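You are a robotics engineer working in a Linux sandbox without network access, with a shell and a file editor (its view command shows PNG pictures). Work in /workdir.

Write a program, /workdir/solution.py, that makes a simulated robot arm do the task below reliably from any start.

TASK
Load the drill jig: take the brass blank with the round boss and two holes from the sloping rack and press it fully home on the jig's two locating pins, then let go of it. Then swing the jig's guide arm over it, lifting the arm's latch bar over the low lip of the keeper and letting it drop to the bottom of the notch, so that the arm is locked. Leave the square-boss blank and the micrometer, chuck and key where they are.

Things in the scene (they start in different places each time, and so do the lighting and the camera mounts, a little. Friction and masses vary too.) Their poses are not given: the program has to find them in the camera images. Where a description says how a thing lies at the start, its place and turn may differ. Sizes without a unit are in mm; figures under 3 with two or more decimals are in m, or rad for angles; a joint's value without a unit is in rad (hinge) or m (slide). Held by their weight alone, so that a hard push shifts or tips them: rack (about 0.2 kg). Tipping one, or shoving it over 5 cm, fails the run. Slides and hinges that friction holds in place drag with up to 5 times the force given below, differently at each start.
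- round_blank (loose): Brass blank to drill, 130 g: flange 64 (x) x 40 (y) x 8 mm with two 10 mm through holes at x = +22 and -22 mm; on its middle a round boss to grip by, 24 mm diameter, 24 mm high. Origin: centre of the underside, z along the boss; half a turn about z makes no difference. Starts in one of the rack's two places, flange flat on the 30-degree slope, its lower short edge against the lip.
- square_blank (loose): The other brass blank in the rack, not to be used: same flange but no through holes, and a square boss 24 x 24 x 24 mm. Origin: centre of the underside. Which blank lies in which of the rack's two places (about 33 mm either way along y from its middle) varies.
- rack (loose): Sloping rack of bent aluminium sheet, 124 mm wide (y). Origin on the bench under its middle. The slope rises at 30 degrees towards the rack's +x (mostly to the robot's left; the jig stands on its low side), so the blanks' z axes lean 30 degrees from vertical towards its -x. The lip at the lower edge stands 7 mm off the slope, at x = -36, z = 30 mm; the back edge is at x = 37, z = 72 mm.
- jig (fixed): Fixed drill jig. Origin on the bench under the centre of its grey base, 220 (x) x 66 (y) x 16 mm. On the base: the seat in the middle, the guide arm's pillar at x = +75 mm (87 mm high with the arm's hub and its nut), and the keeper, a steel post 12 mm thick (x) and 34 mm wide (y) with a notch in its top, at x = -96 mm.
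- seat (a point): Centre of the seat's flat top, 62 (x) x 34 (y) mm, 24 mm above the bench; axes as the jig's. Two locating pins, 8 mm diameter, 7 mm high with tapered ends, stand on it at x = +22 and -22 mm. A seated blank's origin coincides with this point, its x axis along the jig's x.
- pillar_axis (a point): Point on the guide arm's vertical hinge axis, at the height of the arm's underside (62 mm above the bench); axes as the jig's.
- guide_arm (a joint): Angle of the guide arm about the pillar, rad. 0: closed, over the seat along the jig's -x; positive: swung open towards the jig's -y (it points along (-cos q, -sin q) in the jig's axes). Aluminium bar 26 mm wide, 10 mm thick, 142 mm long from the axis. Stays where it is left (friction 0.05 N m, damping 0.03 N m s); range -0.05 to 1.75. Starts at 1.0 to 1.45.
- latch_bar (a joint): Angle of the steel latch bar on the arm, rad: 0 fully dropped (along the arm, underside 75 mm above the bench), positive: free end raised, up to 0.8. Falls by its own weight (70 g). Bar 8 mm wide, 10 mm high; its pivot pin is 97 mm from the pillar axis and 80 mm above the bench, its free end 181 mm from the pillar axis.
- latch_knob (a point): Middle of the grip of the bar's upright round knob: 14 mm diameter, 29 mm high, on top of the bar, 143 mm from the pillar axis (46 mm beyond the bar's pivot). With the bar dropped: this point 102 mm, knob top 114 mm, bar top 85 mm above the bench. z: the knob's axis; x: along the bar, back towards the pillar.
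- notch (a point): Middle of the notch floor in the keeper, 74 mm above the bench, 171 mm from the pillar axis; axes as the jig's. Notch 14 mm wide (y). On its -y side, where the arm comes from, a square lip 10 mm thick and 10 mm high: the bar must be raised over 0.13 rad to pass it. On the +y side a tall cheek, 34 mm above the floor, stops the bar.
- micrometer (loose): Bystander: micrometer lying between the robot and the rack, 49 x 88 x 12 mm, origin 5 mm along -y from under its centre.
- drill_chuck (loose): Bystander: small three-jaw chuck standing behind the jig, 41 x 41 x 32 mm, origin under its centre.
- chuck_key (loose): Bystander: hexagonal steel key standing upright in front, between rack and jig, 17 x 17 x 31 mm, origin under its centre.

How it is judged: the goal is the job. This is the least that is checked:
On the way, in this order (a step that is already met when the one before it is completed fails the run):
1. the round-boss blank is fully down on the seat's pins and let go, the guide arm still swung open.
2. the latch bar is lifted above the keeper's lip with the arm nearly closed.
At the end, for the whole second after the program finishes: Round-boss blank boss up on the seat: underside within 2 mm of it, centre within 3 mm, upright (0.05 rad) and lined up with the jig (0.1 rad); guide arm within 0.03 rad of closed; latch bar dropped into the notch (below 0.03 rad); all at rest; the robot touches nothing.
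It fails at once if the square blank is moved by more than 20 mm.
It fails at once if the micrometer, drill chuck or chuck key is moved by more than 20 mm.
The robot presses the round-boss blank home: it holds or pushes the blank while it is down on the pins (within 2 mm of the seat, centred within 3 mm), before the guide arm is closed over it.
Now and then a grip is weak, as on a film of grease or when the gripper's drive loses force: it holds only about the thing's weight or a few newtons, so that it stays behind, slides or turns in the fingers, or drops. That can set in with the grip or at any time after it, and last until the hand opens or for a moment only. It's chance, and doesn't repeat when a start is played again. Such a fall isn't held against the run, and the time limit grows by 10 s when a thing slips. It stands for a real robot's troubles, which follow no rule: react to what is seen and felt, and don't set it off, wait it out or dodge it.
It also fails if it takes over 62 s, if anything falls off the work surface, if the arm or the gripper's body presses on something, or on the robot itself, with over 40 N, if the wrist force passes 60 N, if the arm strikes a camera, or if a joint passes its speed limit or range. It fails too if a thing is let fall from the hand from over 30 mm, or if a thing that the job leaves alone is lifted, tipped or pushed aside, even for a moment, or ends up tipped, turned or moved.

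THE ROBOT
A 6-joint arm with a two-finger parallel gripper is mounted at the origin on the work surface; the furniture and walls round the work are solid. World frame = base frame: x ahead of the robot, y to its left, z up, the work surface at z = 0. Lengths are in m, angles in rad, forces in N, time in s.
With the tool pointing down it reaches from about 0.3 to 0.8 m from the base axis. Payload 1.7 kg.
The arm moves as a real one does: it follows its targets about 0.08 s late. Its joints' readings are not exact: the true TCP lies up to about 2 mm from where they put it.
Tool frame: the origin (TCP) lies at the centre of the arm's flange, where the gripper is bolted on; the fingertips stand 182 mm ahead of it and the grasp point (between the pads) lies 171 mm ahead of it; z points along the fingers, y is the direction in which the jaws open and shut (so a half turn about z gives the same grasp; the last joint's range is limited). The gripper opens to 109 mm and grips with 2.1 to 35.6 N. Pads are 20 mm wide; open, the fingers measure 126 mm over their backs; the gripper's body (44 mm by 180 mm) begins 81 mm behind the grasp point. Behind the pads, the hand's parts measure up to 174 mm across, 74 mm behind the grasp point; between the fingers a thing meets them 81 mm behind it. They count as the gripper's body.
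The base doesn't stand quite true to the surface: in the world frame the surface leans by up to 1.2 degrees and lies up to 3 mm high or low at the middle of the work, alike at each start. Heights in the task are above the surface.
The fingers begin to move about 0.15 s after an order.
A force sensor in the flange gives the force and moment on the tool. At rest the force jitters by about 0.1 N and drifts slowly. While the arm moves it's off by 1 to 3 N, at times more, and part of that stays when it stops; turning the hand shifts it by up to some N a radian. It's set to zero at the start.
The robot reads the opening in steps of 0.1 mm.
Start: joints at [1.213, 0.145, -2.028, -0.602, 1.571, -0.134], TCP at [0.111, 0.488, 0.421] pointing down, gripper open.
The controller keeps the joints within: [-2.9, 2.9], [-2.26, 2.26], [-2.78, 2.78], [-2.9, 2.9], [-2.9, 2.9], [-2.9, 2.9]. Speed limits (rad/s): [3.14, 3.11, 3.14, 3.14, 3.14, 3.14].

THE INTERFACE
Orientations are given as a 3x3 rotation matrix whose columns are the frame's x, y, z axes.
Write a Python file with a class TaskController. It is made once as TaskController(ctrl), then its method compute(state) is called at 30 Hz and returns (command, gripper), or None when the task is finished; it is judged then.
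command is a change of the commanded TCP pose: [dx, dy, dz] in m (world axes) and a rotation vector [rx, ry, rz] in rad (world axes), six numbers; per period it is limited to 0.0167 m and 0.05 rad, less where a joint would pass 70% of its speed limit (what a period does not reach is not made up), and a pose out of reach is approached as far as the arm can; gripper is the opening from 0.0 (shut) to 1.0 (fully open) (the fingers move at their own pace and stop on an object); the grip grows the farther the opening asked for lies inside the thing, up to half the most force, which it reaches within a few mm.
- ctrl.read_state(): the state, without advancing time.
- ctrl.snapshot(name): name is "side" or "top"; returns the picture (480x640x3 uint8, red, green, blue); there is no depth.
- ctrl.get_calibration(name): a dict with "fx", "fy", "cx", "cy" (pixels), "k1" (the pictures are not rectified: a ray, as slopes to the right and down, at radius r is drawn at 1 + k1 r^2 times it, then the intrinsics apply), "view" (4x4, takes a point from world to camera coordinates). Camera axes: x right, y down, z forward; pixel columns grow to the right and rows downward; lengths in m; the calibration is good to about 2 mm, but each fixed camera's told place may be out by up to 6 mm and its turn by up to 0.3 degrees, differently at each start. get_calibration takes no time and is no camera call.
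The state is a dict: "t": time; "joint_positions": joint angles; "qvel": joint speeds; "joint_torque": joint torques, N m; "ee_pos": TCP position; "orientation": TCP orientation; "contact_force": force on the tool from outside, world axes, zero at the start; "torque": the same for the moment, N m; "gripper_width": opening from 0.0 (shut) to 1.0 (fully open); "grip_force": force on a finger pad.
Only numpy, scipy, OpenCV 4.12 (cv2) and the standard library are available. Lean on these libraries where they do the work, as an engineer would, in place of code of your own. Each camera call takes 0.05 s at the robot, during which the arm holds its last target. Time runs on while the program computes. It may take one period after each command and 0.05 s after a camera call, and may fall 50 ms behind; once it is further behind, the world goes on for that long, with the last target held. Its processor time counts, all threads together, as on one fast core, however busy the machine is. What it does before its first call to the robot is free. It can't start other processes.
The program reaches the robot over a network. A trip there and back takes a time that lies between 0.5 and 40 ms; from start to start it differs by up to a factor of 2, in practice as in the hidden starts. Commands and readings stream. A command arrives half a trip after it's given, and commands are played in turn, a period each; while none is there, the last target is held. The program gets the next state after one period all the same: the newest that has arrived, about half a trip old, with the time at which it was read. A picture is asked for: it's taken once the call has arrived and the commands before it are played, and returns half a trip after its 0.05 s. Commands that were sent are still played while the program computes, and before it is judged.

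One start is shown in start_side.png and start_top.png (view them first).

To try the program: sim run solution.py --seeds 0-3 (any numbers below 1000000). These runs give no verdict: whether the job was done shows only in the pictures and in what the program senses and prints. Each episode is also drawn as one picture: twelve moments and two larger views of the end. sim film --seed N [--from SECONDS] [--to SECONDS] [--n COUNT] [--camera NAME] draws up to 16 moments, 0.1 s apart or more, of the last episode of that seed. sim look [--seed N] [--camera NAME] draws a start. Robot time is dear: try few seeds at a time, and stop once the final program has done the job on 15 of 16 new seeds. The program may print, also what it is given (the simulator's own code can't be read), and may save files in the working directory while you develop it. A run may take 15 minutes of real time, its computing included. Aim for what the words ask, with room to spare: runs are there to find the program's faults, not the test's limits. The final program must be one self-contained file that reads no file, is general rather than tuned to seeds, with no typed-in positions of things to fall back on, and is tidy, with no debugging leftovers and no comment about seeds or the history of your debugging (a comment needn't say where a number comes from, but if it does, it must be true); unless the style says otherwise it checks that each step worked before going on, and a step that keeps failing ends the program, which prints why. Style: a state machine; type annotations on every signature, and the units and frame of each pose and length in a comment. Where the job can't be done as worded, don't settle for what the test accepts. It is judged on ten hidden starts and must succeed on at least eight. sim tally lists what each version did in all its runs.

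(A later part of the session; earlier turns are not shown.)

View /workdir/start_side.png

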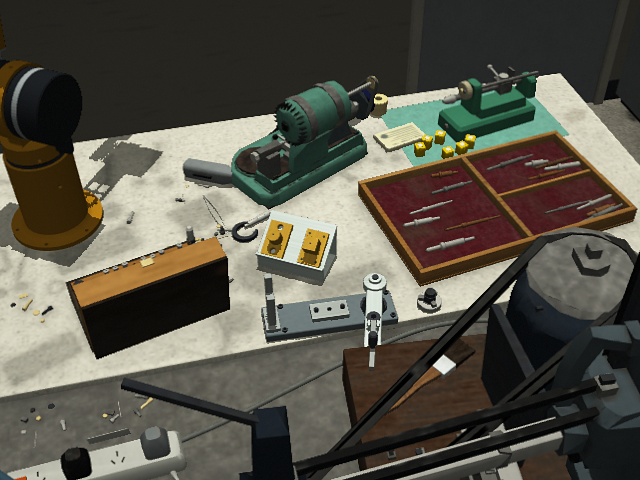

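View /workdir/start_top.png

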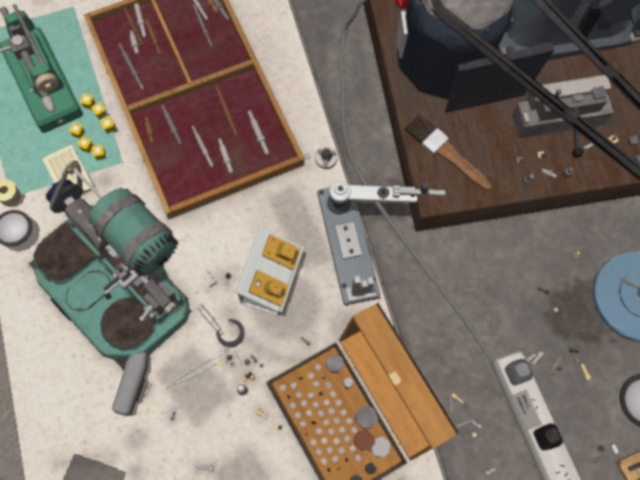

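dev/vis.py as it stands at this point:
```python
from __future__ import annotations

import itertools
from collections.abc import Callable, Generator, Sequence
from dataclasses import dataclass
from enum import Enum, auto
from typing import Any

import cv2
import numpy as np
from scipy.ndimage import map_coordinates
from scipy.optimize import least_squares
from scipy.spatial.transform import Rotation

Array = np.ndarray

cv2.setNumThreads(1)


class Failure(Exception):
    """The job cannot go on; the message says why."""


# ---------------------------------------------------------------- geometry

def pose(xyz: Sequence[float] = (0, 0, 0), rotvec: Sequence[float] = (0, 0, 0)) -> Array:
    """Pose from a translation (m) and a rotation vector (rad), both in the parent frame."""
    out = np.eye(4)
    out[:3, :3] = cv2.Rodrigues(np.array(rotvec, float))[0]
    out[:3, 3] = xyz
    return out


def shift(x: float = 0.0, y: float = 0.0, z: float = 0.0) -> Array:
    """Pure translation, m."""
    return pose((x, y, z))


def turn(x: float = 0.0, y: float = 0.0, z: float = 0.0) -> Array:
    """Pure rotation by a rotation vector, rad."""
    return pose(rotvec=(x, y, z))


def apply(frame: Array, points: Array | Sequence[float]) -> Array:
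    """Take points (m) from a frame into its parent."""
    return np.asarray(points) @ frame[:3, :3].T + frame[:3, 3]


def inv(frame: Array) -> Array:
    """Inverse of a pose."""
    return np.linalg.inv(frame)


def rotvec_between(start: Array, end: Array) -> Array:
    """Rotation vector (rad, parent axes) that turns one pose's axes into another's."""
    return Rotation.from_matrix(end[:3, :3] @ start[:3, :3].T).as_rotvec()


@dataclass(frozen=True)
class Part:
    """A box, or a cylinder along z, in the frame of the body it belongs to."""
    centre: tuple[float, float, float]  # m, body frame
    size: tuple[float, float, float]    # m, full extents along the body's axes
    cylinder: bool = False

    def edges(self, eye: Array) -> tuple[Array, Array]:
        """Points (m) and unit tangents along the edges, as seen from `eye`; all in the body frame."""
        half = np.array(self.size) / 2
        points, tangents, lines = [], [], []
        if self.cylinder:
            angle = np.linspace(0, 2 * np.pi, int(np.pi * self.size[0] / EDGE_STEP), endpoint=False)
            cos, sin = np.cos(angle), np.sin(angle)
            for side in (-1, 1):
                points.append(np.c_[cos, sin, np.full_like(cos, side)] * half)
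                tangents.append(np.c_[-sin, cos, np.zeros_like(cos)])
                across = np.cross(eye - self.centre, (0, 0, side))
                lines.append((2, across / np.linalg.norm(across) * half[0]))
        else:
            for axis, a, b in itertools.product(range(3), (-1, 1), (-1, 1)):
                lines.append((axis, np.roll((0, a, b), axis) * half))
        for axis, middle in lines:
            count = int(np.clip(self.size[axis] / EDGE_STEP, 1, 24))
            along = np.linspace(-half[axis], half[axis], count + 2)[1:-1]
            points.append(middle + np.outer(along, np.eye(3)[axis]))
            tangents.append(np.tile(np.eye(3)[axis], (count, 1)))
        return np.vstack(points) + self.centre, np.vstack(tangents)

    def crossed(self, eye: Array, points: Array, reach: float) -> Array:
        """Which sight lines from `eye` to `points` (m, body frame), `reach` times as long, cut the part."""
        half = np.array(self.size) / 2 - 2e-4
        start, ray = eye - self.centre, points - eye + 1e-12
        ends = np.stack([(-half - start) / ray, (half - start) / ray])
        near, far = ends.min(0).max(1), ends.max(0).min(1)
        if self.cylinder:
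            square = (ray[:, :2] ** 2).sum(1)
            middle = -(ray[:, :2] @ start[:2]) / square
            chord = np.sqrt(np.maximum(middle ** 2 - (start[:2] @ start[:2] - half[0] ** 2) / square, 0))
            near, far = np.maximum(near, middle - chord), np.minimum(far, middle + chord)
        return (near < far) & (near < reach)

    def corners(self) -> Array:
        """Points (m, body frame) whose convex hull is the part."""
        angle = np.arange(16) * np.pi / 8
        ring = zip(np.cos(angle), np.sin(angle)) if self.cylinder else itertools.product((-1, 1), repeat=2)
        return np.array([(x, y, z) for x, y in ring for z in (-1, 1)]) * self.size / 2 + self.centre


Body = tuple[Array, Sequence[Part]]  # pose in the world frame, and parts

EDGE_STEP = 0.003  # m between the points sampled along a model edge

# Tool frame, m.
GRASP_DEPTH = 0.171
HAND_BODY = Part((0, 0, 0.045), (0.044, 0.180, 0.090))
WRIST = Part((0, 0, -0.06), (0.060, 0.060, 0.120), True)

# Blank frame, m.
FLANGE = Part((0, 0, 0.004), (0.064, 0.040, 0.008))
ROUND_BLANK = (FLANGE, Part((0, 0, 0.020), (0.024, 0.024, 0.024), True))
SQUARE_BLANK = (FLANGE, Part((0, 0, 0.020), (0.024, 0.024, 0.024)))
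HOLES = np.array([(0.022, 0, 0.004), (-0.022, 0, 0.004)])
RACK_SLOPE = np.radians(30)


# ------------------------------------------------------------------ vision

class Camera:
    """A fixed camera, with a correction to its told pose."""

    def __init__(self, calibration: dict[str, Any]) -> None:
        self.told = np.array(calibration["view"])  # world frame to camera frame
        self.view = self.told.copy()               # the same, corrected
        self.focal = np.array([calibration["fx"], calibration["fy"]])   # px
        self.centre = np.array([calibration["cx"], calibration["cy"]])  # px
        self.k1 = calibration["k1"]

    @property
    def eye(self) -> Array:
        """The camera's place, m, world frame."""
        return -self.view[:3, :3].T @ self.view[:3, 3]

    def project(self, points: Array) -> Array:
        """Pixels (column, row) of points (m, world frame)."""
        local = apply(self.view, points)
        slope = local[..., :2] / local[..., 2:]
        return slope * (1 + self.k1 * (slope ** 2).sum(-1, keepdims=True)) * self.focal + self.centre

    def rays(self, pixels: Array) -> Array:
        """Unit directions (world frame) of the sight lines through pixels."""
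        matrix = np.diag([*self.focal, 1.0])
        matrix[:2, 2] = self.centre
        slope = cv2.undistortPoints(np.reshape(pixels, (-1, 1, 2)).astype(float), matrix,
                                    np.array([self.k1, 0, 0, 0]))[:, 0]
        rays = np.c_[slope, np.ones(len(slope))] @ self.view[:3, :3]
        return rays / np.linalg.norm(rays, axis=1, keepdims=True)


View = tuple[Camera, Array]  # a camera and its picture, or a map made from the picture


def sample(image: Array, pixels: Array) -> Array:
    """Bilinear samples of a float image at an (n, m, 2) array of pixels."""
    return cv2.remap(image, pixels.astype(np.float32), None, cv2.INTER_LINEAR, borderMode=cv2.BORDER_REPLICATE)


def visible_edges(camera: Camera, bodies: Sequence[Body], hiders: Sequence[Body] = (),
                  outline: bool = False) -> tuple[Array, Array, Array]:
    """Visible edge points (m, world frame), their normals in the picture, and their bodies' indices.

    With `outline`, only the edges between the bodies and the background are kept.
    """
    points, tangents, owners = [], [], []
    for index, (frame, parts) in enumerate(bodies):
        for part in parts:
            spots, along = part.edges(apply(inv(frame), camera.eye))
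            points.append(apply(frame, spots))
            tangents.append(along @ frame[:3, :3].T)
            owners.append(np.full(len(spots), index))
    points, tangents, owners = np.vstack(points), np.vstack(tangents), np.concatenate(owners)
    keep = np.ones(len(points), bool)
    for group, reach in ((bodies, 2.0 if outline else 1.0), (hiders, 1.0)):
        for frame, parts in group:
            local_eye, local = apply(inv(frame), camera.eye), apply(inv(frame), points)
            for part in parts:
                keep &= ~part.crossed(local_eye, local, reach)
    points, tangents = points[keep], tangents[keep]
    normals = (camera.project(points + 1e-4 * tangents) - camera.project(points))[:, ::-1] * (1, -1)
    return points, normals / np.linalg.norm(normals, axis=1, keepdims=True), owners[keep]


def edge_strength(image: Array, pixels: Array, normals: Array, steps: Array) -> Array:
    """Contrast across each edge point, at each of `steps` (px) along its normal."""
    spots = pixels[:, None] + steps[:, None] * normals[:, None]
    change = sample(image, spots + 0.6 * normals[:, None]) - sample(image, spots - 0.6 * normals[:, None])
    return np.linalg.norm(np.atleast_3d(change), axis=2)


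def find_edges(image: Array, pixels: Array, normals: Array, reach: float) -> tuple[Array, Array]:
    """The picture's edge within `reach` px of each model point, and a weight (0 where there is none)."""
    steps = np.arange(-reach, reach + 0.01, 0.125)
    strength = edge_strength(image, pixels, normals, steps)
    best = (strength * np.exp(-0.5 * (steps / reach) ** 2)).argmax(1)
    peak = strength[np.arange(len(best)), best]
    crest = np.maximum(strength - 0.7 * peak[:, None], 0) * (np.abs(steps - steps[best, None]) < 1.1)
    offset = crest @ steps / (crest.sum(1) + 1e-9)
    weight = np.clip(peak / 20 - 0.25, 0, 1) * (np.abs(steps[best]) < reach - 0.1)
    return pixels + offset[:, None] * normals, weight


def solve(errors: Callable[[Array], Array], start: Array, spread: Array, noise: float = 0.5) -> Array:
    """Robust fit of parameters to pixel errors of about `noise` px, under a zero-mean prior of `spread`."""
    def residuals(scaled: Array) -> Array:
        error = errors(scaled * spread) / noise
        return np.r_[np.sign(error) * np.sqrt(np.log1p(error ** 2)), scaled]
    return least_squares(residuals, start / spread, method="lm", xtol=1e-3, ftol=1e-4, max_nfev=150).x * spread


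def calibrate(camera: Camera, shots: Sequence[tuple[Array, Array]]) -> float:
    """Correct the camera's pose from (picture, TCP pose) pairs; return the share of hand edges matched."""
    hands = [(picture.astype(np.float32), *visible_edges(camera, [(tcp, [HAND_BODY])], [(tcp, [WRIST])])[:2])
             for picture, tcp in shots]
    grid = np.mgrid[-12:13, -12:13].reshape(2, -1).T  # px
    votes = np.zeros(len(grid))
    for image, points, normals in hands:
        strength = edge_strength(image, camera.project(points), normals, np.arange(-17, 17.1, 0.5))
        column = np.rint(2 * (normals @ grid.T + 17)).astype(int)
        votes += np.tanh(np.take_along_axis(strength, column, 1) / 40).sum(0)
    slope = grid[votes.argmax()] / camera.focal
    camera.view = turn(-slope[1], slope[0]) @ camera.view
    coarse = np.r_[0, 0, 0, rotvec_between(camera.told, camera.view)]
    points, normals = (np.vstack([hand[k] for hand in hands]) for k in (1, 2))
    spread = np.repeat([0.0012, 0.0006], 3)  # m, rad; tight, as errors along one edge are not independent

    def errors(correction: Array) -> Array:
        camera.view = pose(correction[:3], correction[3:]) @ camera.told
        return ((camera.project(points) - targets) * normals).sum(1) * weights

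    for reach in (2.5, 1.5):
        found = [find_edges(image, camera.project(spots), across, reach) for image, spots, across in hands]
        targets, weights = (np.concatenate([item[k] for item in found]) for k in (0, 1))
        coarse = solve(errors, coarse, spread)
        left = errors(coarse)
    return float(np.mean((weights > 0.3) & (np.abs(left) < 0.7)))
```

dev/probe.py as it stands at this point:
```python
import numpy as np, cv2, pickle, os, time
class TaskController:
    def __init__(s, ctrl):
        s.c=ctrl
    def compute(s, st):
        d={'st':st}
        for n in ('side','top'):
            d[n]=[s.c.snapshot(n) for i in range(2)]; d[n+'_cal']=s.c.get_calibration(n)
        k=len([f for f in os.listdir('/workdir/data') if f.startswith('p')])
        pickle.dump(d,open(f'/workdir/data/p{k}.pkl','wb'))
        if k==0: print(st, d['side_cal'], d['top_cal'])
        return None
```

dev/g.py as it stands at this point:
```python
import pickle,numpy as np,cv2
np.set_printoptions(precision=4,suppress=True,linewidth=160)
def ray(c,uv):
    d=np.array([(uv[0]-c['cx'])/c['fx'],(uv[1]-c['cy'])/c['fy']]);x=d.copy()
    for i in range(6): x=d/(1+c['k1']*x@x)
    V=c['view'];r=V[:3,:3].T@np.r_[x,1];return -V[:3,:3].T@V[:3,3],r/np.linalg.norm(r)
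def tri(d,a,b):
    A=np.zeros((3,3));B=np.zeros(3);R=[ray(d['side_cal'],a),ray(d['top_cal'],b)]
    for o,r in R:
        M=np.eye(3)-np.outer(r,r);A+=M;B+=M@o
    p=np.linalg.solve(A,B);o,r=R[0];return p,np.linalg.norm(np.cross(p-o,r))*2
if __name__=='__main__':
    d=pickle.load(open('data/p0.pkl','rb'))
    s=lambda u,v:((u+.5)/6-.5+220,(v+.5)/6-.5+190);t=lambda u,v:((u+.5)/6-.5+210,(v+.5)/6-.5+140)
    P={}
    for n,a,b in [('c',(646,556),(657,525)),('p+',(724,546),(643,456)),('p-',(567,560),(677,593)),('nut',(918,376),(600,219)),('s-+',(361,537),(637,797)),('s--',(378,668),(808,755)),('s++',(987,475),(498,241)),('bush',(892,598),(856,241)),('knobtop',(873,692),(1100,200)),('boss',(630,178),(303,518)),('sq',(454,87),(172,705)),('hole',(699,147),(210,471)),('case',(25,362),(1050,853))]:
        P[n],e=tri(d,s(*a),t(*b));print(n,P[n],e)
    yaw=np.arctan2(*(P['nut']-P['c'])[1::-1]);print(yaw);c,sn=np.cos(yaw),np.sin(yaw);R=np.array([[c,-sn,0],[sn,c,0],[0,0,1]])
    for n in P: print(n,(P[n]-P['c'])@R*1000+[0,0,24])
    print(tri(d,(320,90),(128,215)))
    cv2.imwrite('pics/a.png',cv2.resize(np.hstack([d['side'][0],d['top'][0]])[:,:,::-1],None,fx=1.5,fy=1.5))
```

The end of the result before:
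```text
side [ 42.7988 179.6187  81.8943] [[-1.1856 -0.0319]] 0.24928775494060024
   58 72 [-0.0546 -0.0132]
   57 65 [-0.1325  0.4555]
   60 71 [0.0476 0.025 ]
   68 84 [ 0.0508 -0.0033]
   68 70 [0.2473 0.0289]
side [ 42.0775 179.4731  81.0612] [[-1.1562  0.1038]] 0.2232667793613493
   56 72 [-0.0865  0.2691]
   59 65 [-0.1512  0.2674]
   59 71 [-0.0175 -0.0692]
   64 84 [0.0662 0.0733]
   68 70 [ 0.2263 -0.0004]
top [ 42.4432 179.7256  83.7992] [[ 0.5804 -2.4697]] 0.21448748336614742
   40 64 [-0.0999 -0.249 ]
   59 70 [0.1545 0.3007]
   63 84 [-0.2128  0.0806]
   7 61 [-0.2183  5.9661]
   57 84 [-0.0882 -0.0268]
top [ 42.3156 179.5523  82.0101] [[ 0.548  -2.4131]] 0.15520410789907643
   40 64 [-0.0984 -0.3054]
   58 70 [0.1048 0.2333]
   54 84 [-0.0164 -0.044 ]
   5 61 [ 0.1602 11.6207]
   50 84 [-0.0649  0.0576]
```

```bash
cd /workdir; python3 - <<'E'
s=open('dev/vis.py').read()
s=s.replace("HAND_BODY = Part((0, 0, 0.045), (0.044, 0.180, 0.090))","HAND_BODY = Part((0, 0, 0.041), (0.0425, 0.1796, 0.082))  # the orange housing, as measured in pictures")
s=s.replace('''    hands = [(picture.astype(np.float32), *visible_edges(camera, [(tcp, [HAND_BODY])], [(tcp, [WRIST])])[:2])
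             for picture, tcp in shots]
''','''    hands = []
    for picture, tcp in shots:
        points, normals, _ = visible_edges(camera, [(tcp, [HAND_BODY])], [(tcp, [WRIST])], outline=True)
        clean = apply(inv(tcp), points)[:, 2] > 0.004  # the top face has a thin rim: a double edge
        hands.append((picture[..., 2].astype(np.float32), points[clean], normals[clean]))  # orange has no blue
''')
s=s.replace('''RACK_SLOPE = np.radians(30)
''','''RACK_SLOPE = np.radians(30)
RACK_LIP = Part((-0.0335, 0, 0.0035), (0.002, 0.060, 0.007))  # beside a blank whose +x points up the slope

# Jig frame, m.
SEAT = shift(z=0.024)
PIN_HEIGHT = 0.007
PILLAR_X = 0.075
# Dark dots: the seat's middle, the pins, the pillar's top, the base's screws (these measured in pictures).
JIG_DOTS = np.array([(0, 0, 0.024), (0.022, 0, 0.0265), (-0.022, 0, 0.0265), (PILLAR_X, 0, 0.086),
                     (-0.078, 0.026, 0.018), (-0.078, -0.026, 0.018), (0.101, 0.026, 0.018),
                     (0.101, -0.026, 0.018)])
KEEPER = (Part((-0.096, 0, 0.045), (0.012, 0.034, 0.058)), Part((-0.096, -0.012, 0.079), (0.012, 0.010, 0.010)),
          Part((-0.096, 0.012, 0.091), (0.012, 0.010, 0.034)))

# Arm frame (on the pillar's axis at bench height, the arm along -x), m.
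GUIDE_ARM = (Part((-0.068, 0, 0.067), (0.136, 0.026, 0.010)), Part((-0.075, 0, 0.074), (0.022, 0.022, 0.004), True),
             Part((0, 0, 0.069), (0.038, 0.038, 0.014), True))
LATCH_PIVOT = shift(-0.097, 0, 0.080)

# Latch frame (on the pivot pin, the bar along -x), m.
LATCH = (Part((-0.042, 0, 0), (0.084, 0.008, 0.010)), Part((-0.046, 0, 0.0195), (0.014, 0.014, 0.029), True))
KNOB = shift(-0.046, 0, 0.022)


def arm_pose(jig: Array, swing: float) -> Array:
    """World pose of the guide arm at a swing angle (rad), given the jig's world pose."""
    return jig @ pose((PILLAR_X, 0, 0), (0, 0, swing))


def latch_pose(jig: Array, swing: float, lift: float) -> Array:
    """World pose of the latch bar at a swing and a lift angle (rad), given the jig's world pose."""
    return arm_pose(jig, swing) @ LATCH_PIVOT @ turn(y=lift)
''')
s+='''

def triangulate(cameras: Sequence[Camera], pixels: Sequence[Array]) -> tuple[Array, float]:
    """The point (m, world frame) nearest to the pixels' sight lines, and by how much they miss it (m)."""
    rays = [camera.rays(pixel)[0] for camera, pixel in zip(cameras, pixels)]
    flatten = [np.eye(3) - np.outer(ray, ray) for ray in rays]
    point = np.linalg.solve(sum(flatten), sum(f @ camera.eye for f, camera in zip(flatten, cameras)))
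    return point, float(np.linalg.norm(flatten[0] @ (point - cameras[0].eye)))


def dot_map(picture: Array) -> Array:
    """How much each pixel is the middle of a small dark dot, whatever the light."""
    grey = cv2.GaussianBlur(picture.astype(np.float32).mean(2), (0, 0), 1.0)
    around = cv2.morphologyEx(grey, cv2.MORPH_CLOSE, cv2.getStructuringElement(cv2.MORPH_ELLIPSE, (9, 9)))
    return (around - grey) / (around + 20)


def dots(darkness: Array) -> Array:
    """Pixels, to a fraction, of the compact peaks of a dot map."""
    smooth = cv2.GaussianBlur(darkness, (0, 0), 0.8)
    rows, columns = np.nonzero((smooth == cv2.dilate(smooth, np.ones((5, 5), np.uint8))) & (smooth > 0.12))
    peaks = np.c_[columns, rows]
    window = np.mgrid[-3:4, -3:4].reshape(2, -1).T
    patch = sample(darkness, peaks[:, None] + window)
    mass = np.maximum(patch - 0.5 * patch.max(1, keepdims=True), 0)
    return peaks + mass @ window / mass.sum(1, keepdims=True)


def in_reach(points: Array) -> Array:
    """Which points (m, world frame) lie where the arm can work with the tool pointing down."""
    radius = np.linalg.norm(points[..., :2], axis=-1)
    return (radius > 0.28) & (radius < 0.82)


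def find_jig(views: Sequence[View]) -> Array:
    """World pose of the jig, from its pattern of dark dots."""
    spots, guesses = [], []
    for camera, picture in views:
        pixels = dots(dot_map(picture))
        rays = camera.rays(pixels)
        level = camera.eye + rays * ((JIG_DOTS[1, 2] - camera.eye[2]) / rays[:, 2:])
        level = level[in_reach(level)]
        first, second = np.nonzero(np.abs(cdist(level, level) - 0.044) < 0.003)
        middle, along = (level[first] + level[second]) / 2, level[first] - level[second]
        keep = cdist(middle, level).min(1) < 0.004
        guesses += [pose((*m[:2], 0), (0, 0, np.arctan2(a[1], a[0]))) for m, a in zip(middle[keep], along[keep])]
        spots.append(KDTree(pixels))

    def matches(frame: Array) -> tuple[float, list[Array]]:
        """Number of dots found, and their pixels; each picture may be shifted, for its camera's error."""
        count, matched = 0.0, []
        for (camera, _), tree in zip(views, spots):
            expected = camera.project(apply(frame, JIG_DOTS))
            options = []
            for anchor in tree.query(expected[0], 4, distance_upper_bound=16)[1]:
                slide = tree.data[anchor] - expected[0] if anchor < tree.n else 0
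                gap, index = tree.query(expected + slide)
                options.append((np.exp(-(gap / 3) ** 2).sum(), tree.data[index], gap))
            score, pixels, gap = max(options, key=lambda option: option[0])
            count += score
            matched.append(np.where(gap[:, None] < 4, pixels, np.nan))
        return count, matched

    frame = max(guesses, key=lambda guess: matches(guess)[0], default=np.eye(4))
    spread = np.r_[0.05, 0.05, 0.05, 0.01, 0.01, 0.1, np.full(4, 3.0)]  # m, rad, and each picture's shift in px
    for _ in range(2):
        count, matched = matches(frame)
        if count < 8:
            raise Failure("the jig is not to be seen")
        seen = np.isfinite(matched)

        def errors(change: Array) -> Array:
            points = apply(frame @ pose(change[:3], change[3:6]), JIG_DOTS)
            return (np.array([camera.project(points) for camera, _ in views])
                    + change[6:].reshape(2, 1, 2) - matched)[seen]

        start = np.r_[np.zeros(6), np.nanmedian(
            np.array(matched) - [camera.project(apply(frame, JIG_DOTS)) for camera, _ in views], axis=1).ravel()]
        change = solve(errors, start, spread)
        frame = frame @ pose(change[:3], change[3:6])
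    DBG['jig']=(count,matched,change[6:])
    centre, _ = triangulate([camera for camera, _ in views],
                            [camera.project(apply(frame, SEAT[:3, 3])) + slide
                             for (camera, _), slide in zip(views, change[6:].reshape(2, 2))])
    return shift(*(centre - apply(frame, SEAT[:3, 3]))) @ frame


def fit_edges(views: Sequence[tuple[Camera, Array, Sequence[Body]]], model: Callable[[Array, int], Sequence[Body]],
              spread: Array, reaches: Sequence[float], outline: bool = False) -> tuple[Array, float]:
    """Fit a model's parameters, starting from zero, to the edges in (camera, float image, hiding bodies) views.

    `model` gives the bodies for parameters and a view's index. Also returns the share of edges matched.
    """
    values = np.zeros(len(spread))
    for reach in reaches:
        terms = []
        for index, (camera, image, hiders) in enumerate(views):
            bodies = model(values, index)
            points, normals, owners = visible_edges(camera, bodies, hiders, outline)
            if len(points):
                local = np.einsum("nij,nj->ni", inv(np.array([frame for frame, _ in bodies]))[owners],
                                  np.c_[points, np.ones(len(points))])
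                terms.append((index, camera, local, owners, normals,
                              *find_edges(image, camera.project(points), normals, reach)))
        if not terms:
            return values, 0.0

        def errors(trial: Array) -> Array:
            out = []
            for index, camera, local, owners, normals, targets, weights in terms:
                frames = np.array([frame for frame, _ in model(trial, index)])[owners]
                pixels = camera.project(np.einsum("nij,nj->ni", frames, local)[:, :3])
                out.append(((pixels - targets) * normals).sum(1) * weights)
            return np.concatenate(out)

        values = solve(errors, values, spread, noise=reach / 2.5)
    found = np.concatenate([term[-1] for term in terms]) > 0.3
    return values, float(np.mean(found & (np.abs(errors(values)) < 0.8)))


def find_arm(views: Sequence[View], jig: Array) -> tuple[float, float, float]:
    """The guide arm's swing and the latch bar's lift (rad), and the share of their edges matched."""
    images = [(camera, picture.astype(np.float32), [(jig, KEEPER)]) for camera, picture in views]

    def bodies(swing: float, lift: float) -> list[Body]:
        return [(arm_pose(jig, swing), GUIDE_ARM), (latch_pose(jig, swing, lift), LATCH)]

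    def contrast(swing: float, lift: float) -> float:
        total = 0.0
        for camera, image, hiders in images:
            points, normals, _ = visible_edges(camera, bodies(swing, lift), hiders)
            total += np.tanh(edge_strength(image, camera.project(points), normals, np.arange(-1, 1.1)).max(1) / 60).mean()
        return total

    swing = max(np.arange(-0.02, 1.76, 0.02), key=lambda angle: contrast(angle, 0))
    lift = max(np.arange(0, 0.3, 0.035), key=lambda angle: contrast(swing, angle))
    change, share = fit_edges(images, lambda v, _: bodies(swing + v[0], lift + v[1]), np.array([0.05, 0.05]), (2, 1.5))
    return swing + change[0], lift + change[1], share


def brass_map(picture: Array) -> Array:
    """255 where a pixel is brass-coloured, lit or shaded, falling smoothly to 0 where it is not."""
    red, green, blue = cv2.split(picture.astype(np.float32))
    yellowness = np.minimum((red + green) / 2, 1.25 * np.minimum(red, green)) - 1.65 * blue
    return np.clip(127.5 + 4 * (yellowness - 5), 0, 255)


def silhouette(camera: Camera, body: Body, corner: Array, size: int) -> Array:
    """Mask of a body in a square window of `size` px whose first pixel is `corner`."""
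    mask = np.zeros((size, size), np.uint8)
    for part in body[1]:
        hull = cv2.convexHull(np.rint((camera.project(apply(body[0], part.corners())) - corner) * 16).astype(np.int32))
        cv2.fillConvexPoly(mask, hull, 1, shift=4)
    return mask


@dataclass
class Patch:
    """A brass-coloured patch in a picture."""
    centre: Array  # px
    corner: Array  # px, of the window that `mask` covers
    mask: Array


def brass_patches(brass: Array) -> list[Patch]:
    """The patches of a brass map that are about the size of a blank, their holes filled."""
    mask = cv2.morphologyEx((brass > 127).astype(np.uint8), cv2.MORPH_OPEN, np.ones((3, 3), np.uint8))
    patches = []
    for contour in cv2.findContours(mask, cv2.RETR_EXTERNAL, cv2.CHAIN_APPROX_NONE)[0]:
        moments = cv2.moments(contour)
        if 200 < moments["m00"] < 1800 and max(cv2.boundingRect(contour)[2:]) < 64:
            centre = np.array([moments["m10"], moments["m01"]]) / moments["m00"]
            corner = centre.astype(int) - 40
            window = np.zeros((80, 80), np.uint8)
            cv2.drawContours(window, [contour - corner], -1, 1, -1)
            patches.append(Patch(centre, corner, window))
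    return patches


def find_blanks(maps: Sequence[View], attitudes: Sequence[Array], parts: Sequence[Part]) -> list[tuple[float, Array]]:
    """Rough (overlap, world pose) of everything like a blank in two brass maps, best first."""
    cameras = [camera for camera, _ in maps]
    found = []
    for pair in itertools.product(*(brass_patches(brass) for _, brass in maps)):
        middle, miss = triangulate(cameras, [patch.centre for patch in pair])
        if miss > 0.008 or not -0.02 < middle[2] < 0.11 or not in_reach(middle):
            continue

        def overlap(attitude: Array) -> tuple[float, Array]:
            frame = shift(*middle) @ attitude @ shift(z=-0.008)
            total, moved = 0.0, []
            for camera, patch in zip(cameras, pair):
                mask = silhouette(camera, (frame, parts), patch.corner, 80)
                moments = cv2.moments(mask)
                slide = patch.centre - patch.corner - np.array([moments["m10"], moments["m01"]]) / moments["m00"]
                mask = silhouette(camera, (frame, parts), patch.corner - slide, 80)
                total += (mask & patch.mask).sum() / (mask | patch.mask).sum() / 2
                moved.append(camera.project(middle) + slide)
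            return total, frame, moved

        score, frame, moved = max(map(overlap, attitudes), key=lambda item: item[0])
        found.append((score, shift(*(triangulate(cameras, moved)[0] - middle)) @ frame))
    return sorted(found, key=lambda item: -item[0])


def fit_blank(maps: Sequence[View], guess: Array, parts: Sequence[Part], tilt: float,
              hiders: Sequence[Body] = ()) -> tuple[Array, float]:
    """Refine a blank's world pose, its tilt known to `tilt` rad; also returns the share of its outline matched."""
    change, share = fit_edges([(camera, brass, hiders) for camera, brass in maps],
                              lambda v, _: [(guess @ pose(v[:3], v[3:]), parts)],
                              np.array([0.005, 0.005, 0.005, tilt, tilt, 0.1]), (3, 2, 1.5), outline=True)
    return guess @ pose(change[:3], change[3:]), share


def hole_evidence(maps: Sequence[View], blank: Array) -> float:
    """How little brass there is where the round-boss blank has its holes: 0 for solid brass, up to 1."""
    ring = np.mgrid[-1:2, -1:2, 0:1].reshape(3, -1).T * 0.0015
    spots = apply(blank, HOLES[:, None] + ring)
    return float(np.mean([1 - sample(brass, camera.project(spots)).mean(1).min() / 255 for camera, brass in maps]))


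def find_racked_blanks(views: Sequence[View]) -> tuple[Array, Array]:
    """World poses of the round-boss and the square-boss blank, as they lie in the rack."""
    maps = [(camera, brass_map(picture)) for camera, picture in views]
    attitudes = [turn(z=yaw) @ turn(y=-RACK_SLOPE) for yaw in np.radians(np.arange(0, 360, 6))]
    blanks = []
    for score, guess in find_blanks(maps, attitudes, ROUND_BLANK)[:2]:
        if score > 0.65:
            blanks.append(fit_blank(maps, guess, ROUND_BLANK, 0.004, [(guess, [RACK_LIP])])[0])
        DBG.setdefault('b',[]).append(score)
    if len(blanks) < 2:
        raise Failure("the two blanks are not to be seen in the rack")
    square, wanted = sorted(blanks, key=lambda blank: hole_evidence(maps, blank))
    DBG['b']+=[hole_evidence(maps,b) for b in (square,wanted)]
    return wanted, square
DBG={}
'''
s=s.replace("from scipy.ndimage import map_coordinates\n","").replace("from scipy.spatial.transform","from scipy.spatial import KDTree\nfrom scipy.spatial.distance import cdist\nfrom scipy.spatial.transform")
open('dev/vis.py','w').write(s)
E
cat > dev/t3.py <<'E'
import sys;sys.path.insert(0,'dev')
import pickle,glob,time,vis
from vis import *
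np.set_printoptions(precision=4,suppress=True,linewidth=160)
def draw(c,im,bodies,centre,pts=(),hw=(110,85),z=4,outline=False):
    p,_,_=visible_edges(c,bodies,outline=outline);uv=c.project(p)
    o=(c.project(centre)-hw).astype(int);im=cv2.resize(im[o[1]:o[1]+2*hw[1],o[0]:o[0]+2*hw[0],::-1],None,fx=z,fy=z,interpolation=cv2.INTER_CUBIC)
    for u in uv: cv2.circle(im,tuple(np.rint((u-o+.5)*z-.5).astype(int)),1,(0,255,0),-1)
    for u in pts:
        if np.isfinite(u[0]):cv2.circle(im,tuple(np.rint((u-o+.5)*z-.5).astype(int)),2,(0,0,255),-1)
    return im
if __name__=='__main__':
  R=[];L=[]
  for k in range(8):
    d=pickle.load(open(f'data/p{k}.pkl','rb'));vis.DBG.clear()
    V=[(Camera(d[n+'_cal']),d[n][0]) for n in('side','top')]
    t=time.time();J=find_jig(V);t1=time.time()
    cnt,m,sl=DBG['jig']
    # align cameras on the jig
    for (c,_),mm in zip(V,m):
        s=np.nanmedian(mm-c.project(apply(J,JIG_DOTS)),axis=0)/c.focal;c.view=turn(-s[1],s[0])@c.view
    L.append([apply(inv(J),triangulate([v[0] for v in V],[m[0][i],m[1][i]])[0]) if np.isfinite(m[0][i]+m[1][i]).all() else [np.nan]*3 for i in range(8)])
    A=find_arm(V,J);t2=time.time();b,sq=find_racked_blanks(V);t3=time.time()
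    print(k,J[:3,3],rotvec_between(np.eye(4),J),round(cnt,1),np.array(A),(inv(J)@b)[:3,3],np.arctan2(b[1,0],b[0,0]).round(2),(inv(b)@sq)[:3,3],np.array(DBG['b']),np.diff([t,t1,t2,t3]))
    R.append(np.hstack([draw(c,im,[(J,KEEPER),(arm_pose(J,A[0]),GUIDE_ARM),(latch_pose(J,*A[:2]),LATCH),(b,ROUND_BLANK),(sq,SQUARE_BLANK)],apply(J,[0,0,.04]),mm) for (c,im),mm in zip(V,m)]))
  print(np.nanmedian(L,0)*1000,np.nanstd(L,0)*1000)
  cv2.imwrite('pics/a.png',np.vstack(R[:3]))
  cv2.imwrite('pics/b.png',np.vstack([np.hstack([np.hstack([brass_map(pickle.load(open(f'data/p{k}.pkl','rb'))[n][0])[150:370,200:440] for n in ('side','top')]) for k in r]) for r in ((0,1,2,3),(4,5,6,7))]))
E
python3 dev/t3.py
```

View /workdir/pics/a.png

View /workdir/pics/b.png

```text
0 [ 0.5152 -0.1778  0.0067] [-0.006  -0.0045  0.181 ] 14.8 [1.3035 0.0646 0.6607] [0.0205 0.1146 0.0461] 0.96 [-0.      0.066  -0.0046] [0.865  0.8534 0.     0.9833] [0.0541 0.4239 0.1144]
1 [ 0.4876 -0.1925 -0.0005] [-0.0041 -0.0014  0.2766] 15.2 [1.2918 0.0621 0.6791] [0.086  0.1008 0.0449] 1.09 [-0.0005  0.0662 -0.002 ] [0.8395 0.8332 0.048  0.9588] [0.0575 0.4182 0.1189]
2 [ 0.4952 -0.212   0.0066] [-0.0083 -0.0012  0.1594] 15.2 [1.2452 0.0386 0.6714] [0.0122 0.1243 0.0444] 0.98 [-0.0014  0.0697  0.0023] [0.8423 0.8324 0.0015 0.9652] [0.0614 0.4272 0.1041]
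3 [ 0.5059 -0.1942 -0.0119] [-0.0108  0.0043  0.3458] 14.4 [ 1.1904 -0.0092  0.6887] [0.0275 0.1593 0.0464] 1.2 [-0.0004 -0.0639 -0.0004] [0.8958 0.8808 0.     0.9991] [0.0652 0.4082 0.1014]
4 [ 0.5152 -0.2179 -0.0027] [-0.0042  0.0001  0.1755] 14.6 [ 1.4232 -0.0092  0.6502] [-0.0583  0.181   0.0456] 0.88 [ 0.     -0.0645  0.002 ] [0.8396 0.8331 0.0106 0.9626] [0.0538 0.4162 0.1007]
5 [ 0.4983 -0.1808  0.005 ] [-0.0074  0.0004  0.223 ] 15.1 [1.2156 0.0874 0.5957] [0.0463 0.1068 0.0454] 1.16 [-0.0012  0.0662  0.0011] [0.8471 0.8398 0.     0.9819] [0.0589 0.4085 0.1017]
6 [ 0.498  -0.2067  0.0053] [-0.0083 -0.0009  0.2337] 15.3 [1.0946 0.0615 0.6567] [0.1118 0.1179 0.047 ] 1.27 [ 0.0022  0.064  -0.0111] [0.7911 0.7899 0.0941 0.9135] [0.0648 0.4312 0.1075]
7 [ 0.5091 -0.1933  0.0048] [-0.0039 -0.0009  0.2081] 15.1 [1.3559 0.0415 0.6726] [-0.0017  0.1199  0.0458] 1.6 [-0.0014 -0.066   0.0033] [0.8718 0.8405 0.0456 0.9638] [0.0571 0.4249 0.0979]
[[ -0.0512   0.0172  24.865 ]
 [ 21.8906   0.0246  26.0933]
 [-21.9427   0.087   26.2974]
 [ 75.1274   0.3291  85.1057]
 [-77.8622  26.5641  17.2779]
 [-78.6294 -27.9801  20.773 ]
 [101.2148  26.3328  17.8487]
 [102.2706 -27.6811  20.58  ]] [[0.1631 0.257  0.137 ]
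 [0.085  0.0478 0.2253]
 [0.1786 0.1699 0.1646]
 [0.2567 0.3532 0.3508]
 [0.3179 0.7269 0.8372]
 [0.4073 0.564  0.6914]
 [1.1061 0.7244 1.3528]
 [0.4377 0.3852 0.5402]]
[ WARN:0@5.286] global loadsave.cpp:1063 imwrite_ Unsupported depth image for selected encoder is fallbacked to CV_8U.
```

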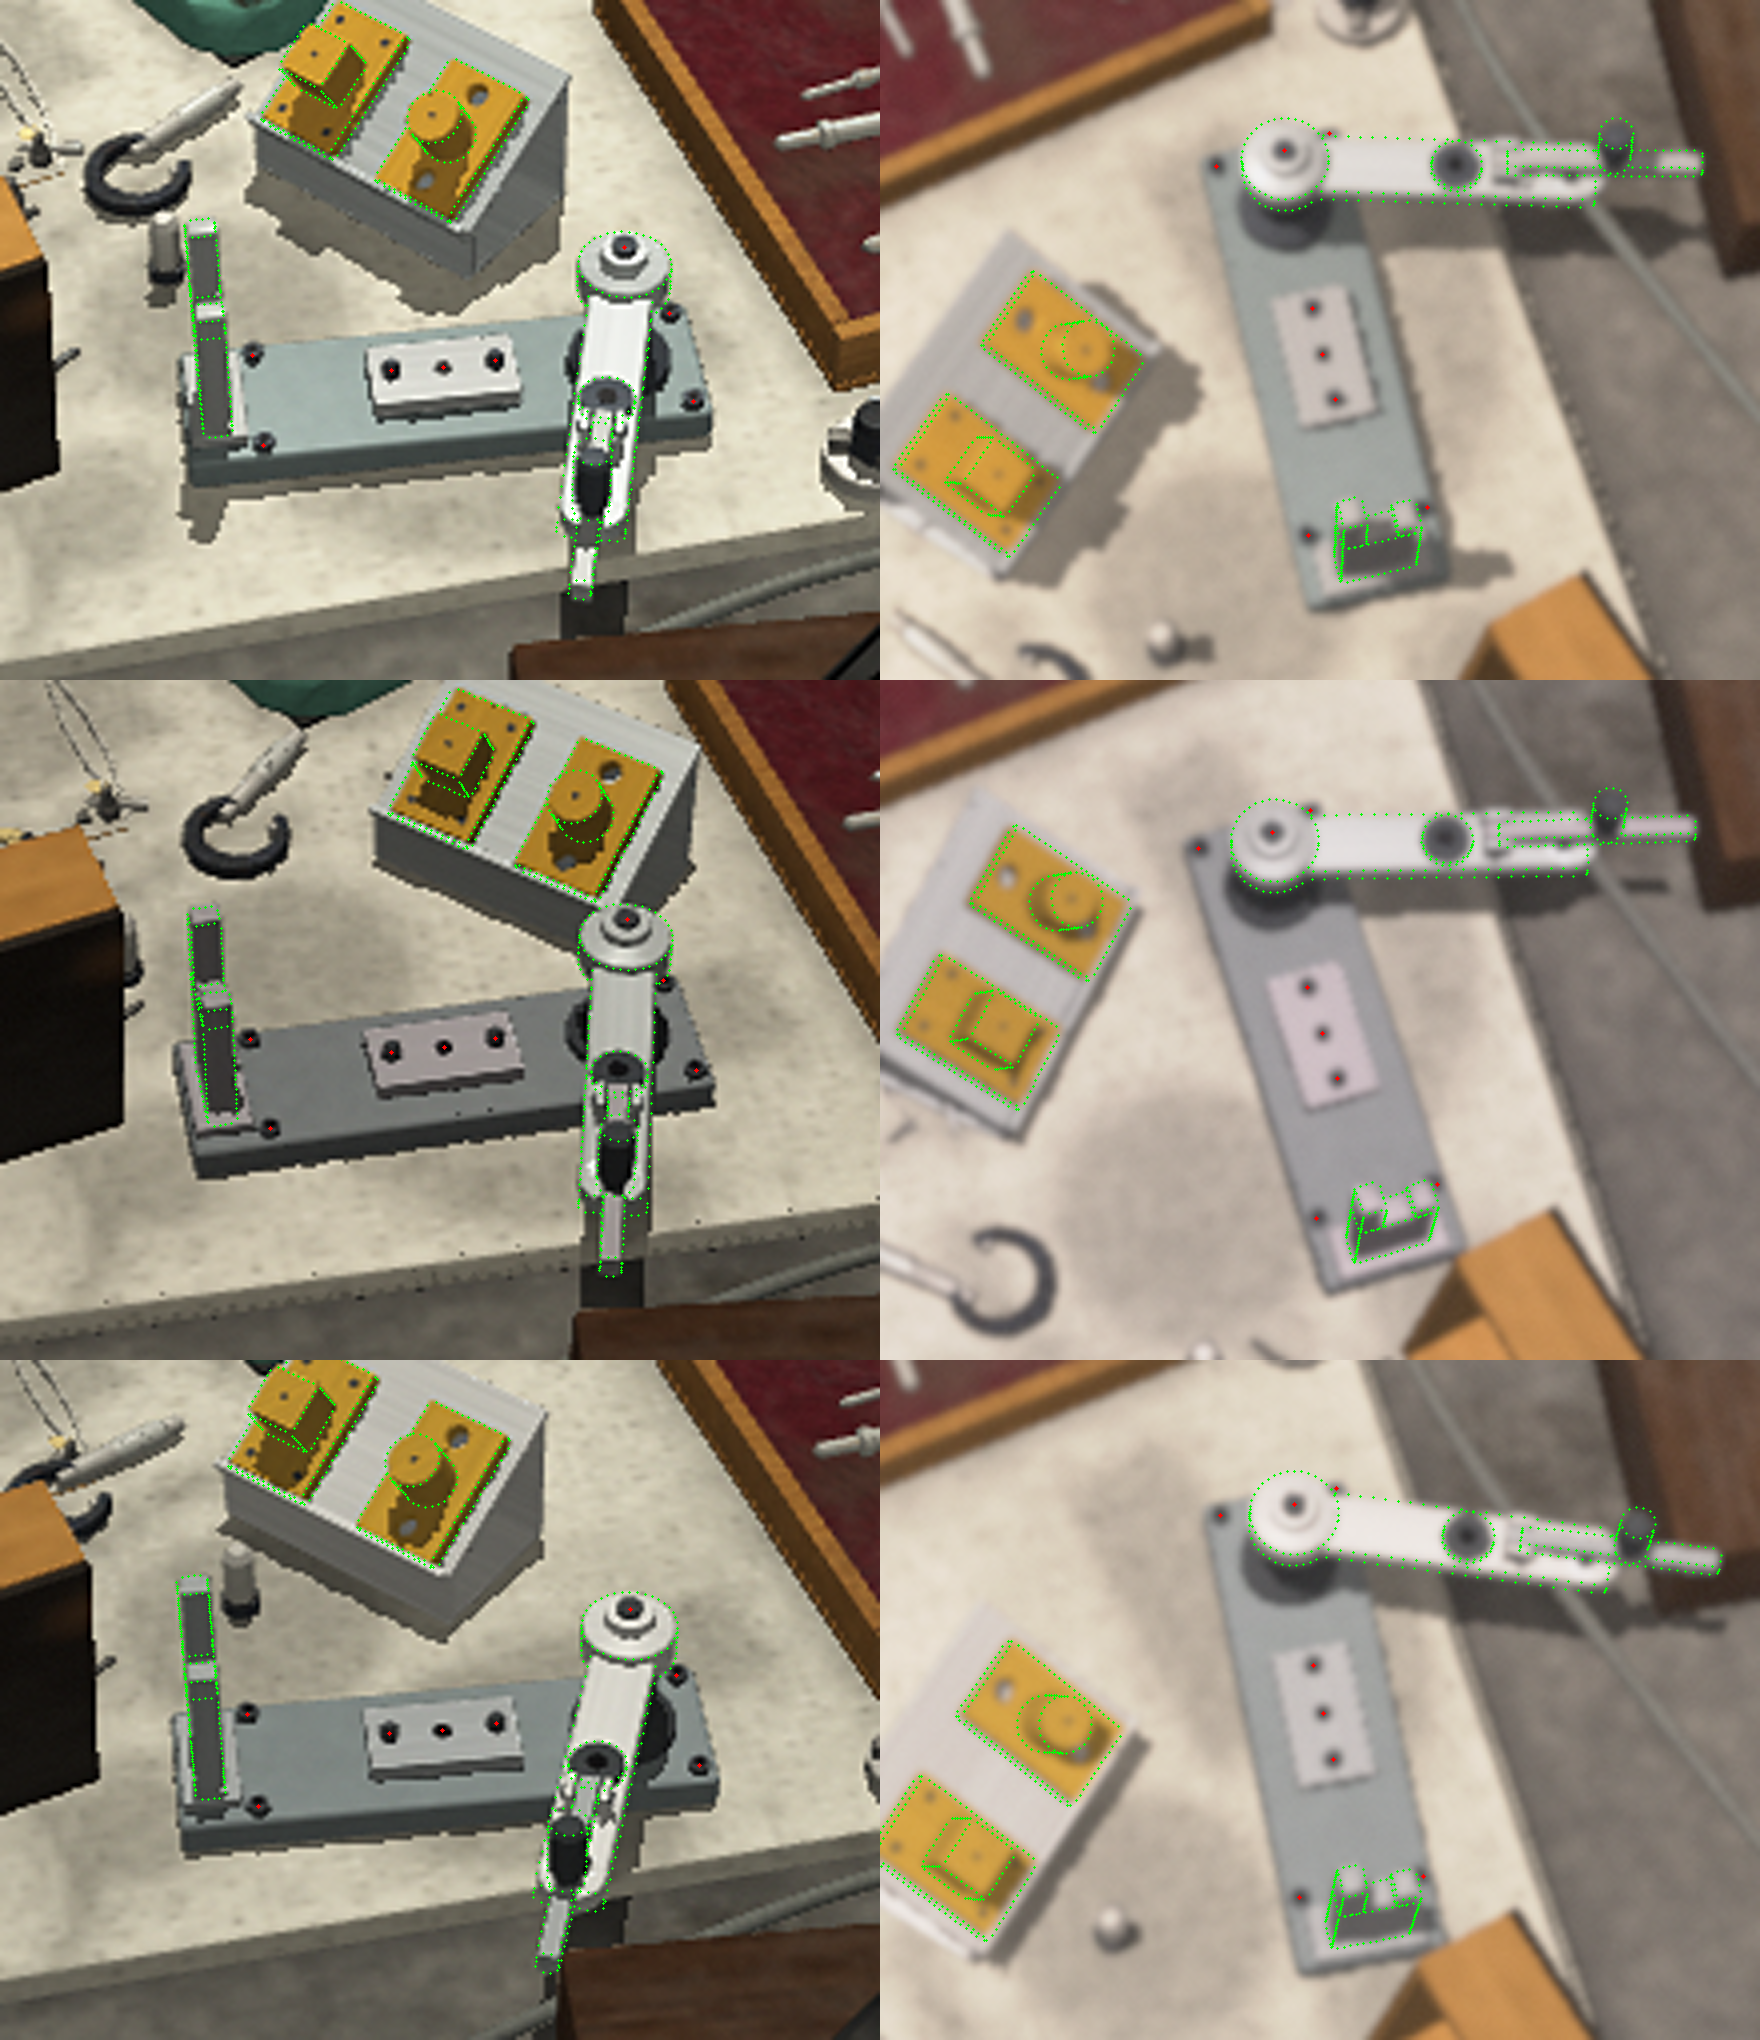

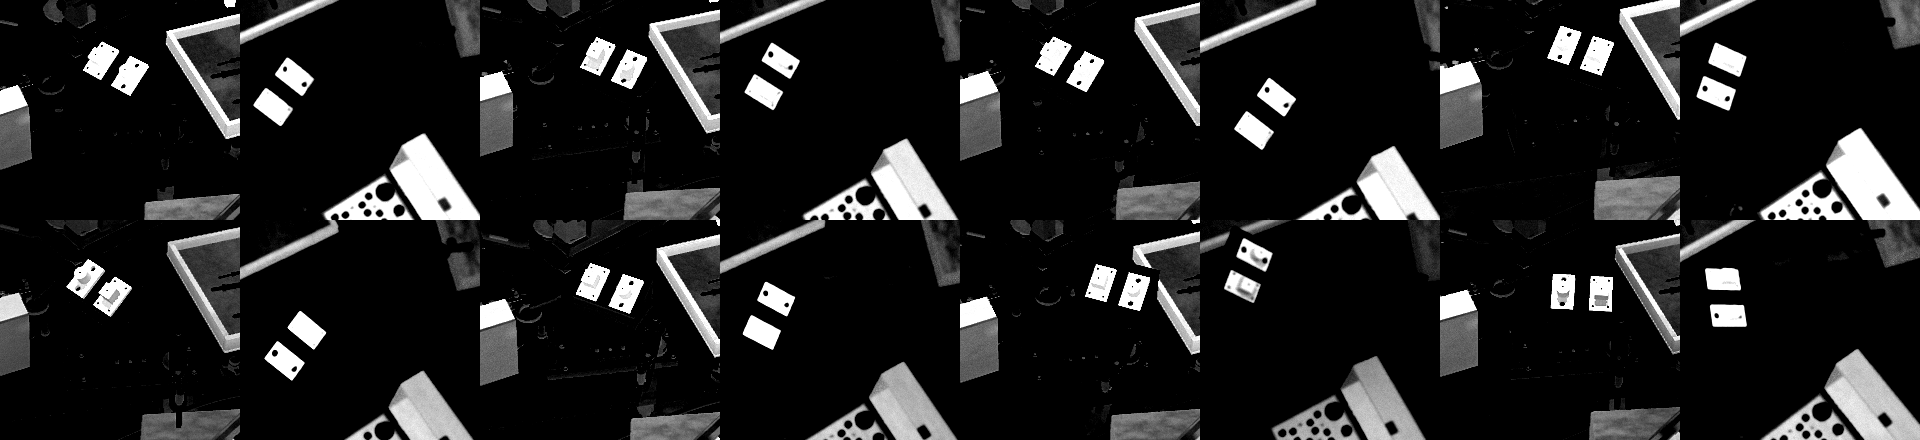

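```bash
cd /workdir; cat > dev/t4.py <<'E'
import sys;sys.path.insert(0,'dev')
import pickle
from vis import *
np.set_printoptions(precision=2,suppress=True,linewidth=160)
for k in range(8):
    d=pickle.load(open(f'data/p{k}.pkl','rb'))
    for n in('side','top'):
        im=d[n][0].astype(np.float32);g=im.mean(2);w=im[(g>np.percentile(g,80))&(g<np.percentile(g,95))];w=np.median(w,0)
        m=np.zeros(g.shape,np.uint8)
        for p in brass_patches(brass_map(d[n][0])):
            if 230<p.centre[0]<400 and 190<p.centre[1]<330: m[p.corner[1]:p.corner[1]+80,p.corner[0]:p.corner[0]+80]|=p.mask
        m=cv2.erode(m,np.ones((5,5)))>0
        r=im[...,2]/(im[...,:2].mean(2)+1);wr=w[2]/w[:2].mean()
        print(k,n,w,round(wr,2),np.median(im[m],0),np.percentile(r[m],[10,50,80]),np.percentile(r[m],[10,50,80])/wr,np.percentile(im[m][:,0],2))
E
python3 dev/t4.py
```

```text
0 side [210. 205. 182.] 0.88 [162.5 122.5  48. ] [0.27 0.28 0.29] [0.31 0.32 0.33] 81.0
0 top [225. 215. 194.] 0.88 [207. 152.  63.] [0.34 0.35 0.36] [0.39 0.4  0.41] 135.34
1 side [187. 180. 160.] 0.87 [170. 125.  40.] [0.26 0.28 0.29] [0.3  0.32 0.33] 57.0
1 top [221. 211. 197.] 0.91 [183. 138.  63.] [0.37 0.38 0.4 ] [0.41 0.42 0.44] 113.0
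2 side [190. 184. 164.] 0.88 [169.  129.5  46. ] [0.28 0.29 0.3 ] [0.32 0.33 0.35] 79.82
2 top [224. 215. 197.] 0.9 [206. 159.  70.] [0.37 0.38 0.39] [0.41 0.42 0.44] 136.0
3 side [200. 188. 158.] 0.81 [191. 132.  42.] [0.25 0.26 0.27] [0.3  0.32 0.33] 70.0
3 top [226. 213. 184.] 0.84 [197. 141.  60.] [0.34 0.35 0.38] [0.4  0.42 0.45] 111.0
4 side [184. 179. 156.] 0.86 [166. 124.  46.] [0.29 0.31 0.44] [0.33 0.36 0.51] 62.02
4 top [232. 232. 221.] 0.95 [224. 174.  68.] [0.33 0.34 0.35] [0.35 0.36 0.36] 143.0
5 side [212. 209. 179.] 0.85 [218. 185.  53.] [0.22 0.26 0.27] [0.26 0.31 0.32] 51.0
5 top [227. 227. 211.] 0.93 [222. 182.  70.] [0.33 0.34 0.35] [0.35 0.37 0.37] 128.24
6 side [191. 186. 171.] 0.91 [181. 138.  45.] [0.26 0.28 0.29] [0.29 0.31 0.31] 51.0
6 top [209. 203. 195.] 0.95 [176. 138.  75.] [0.45 0.47 0.53] [0.48 0.5  0.56] 104.0
7 side [221. 216. 195.] 0.89 [234. 207.  81.] [0.35 0.38 0.5 ] [0.4  0.42 0.56] 78.0
7 top [217. 205. 189.] 0.9 [201. 156.  65.] [0.35 0.36 0.37] [0.39 0.4  0.42] 98.159996
```

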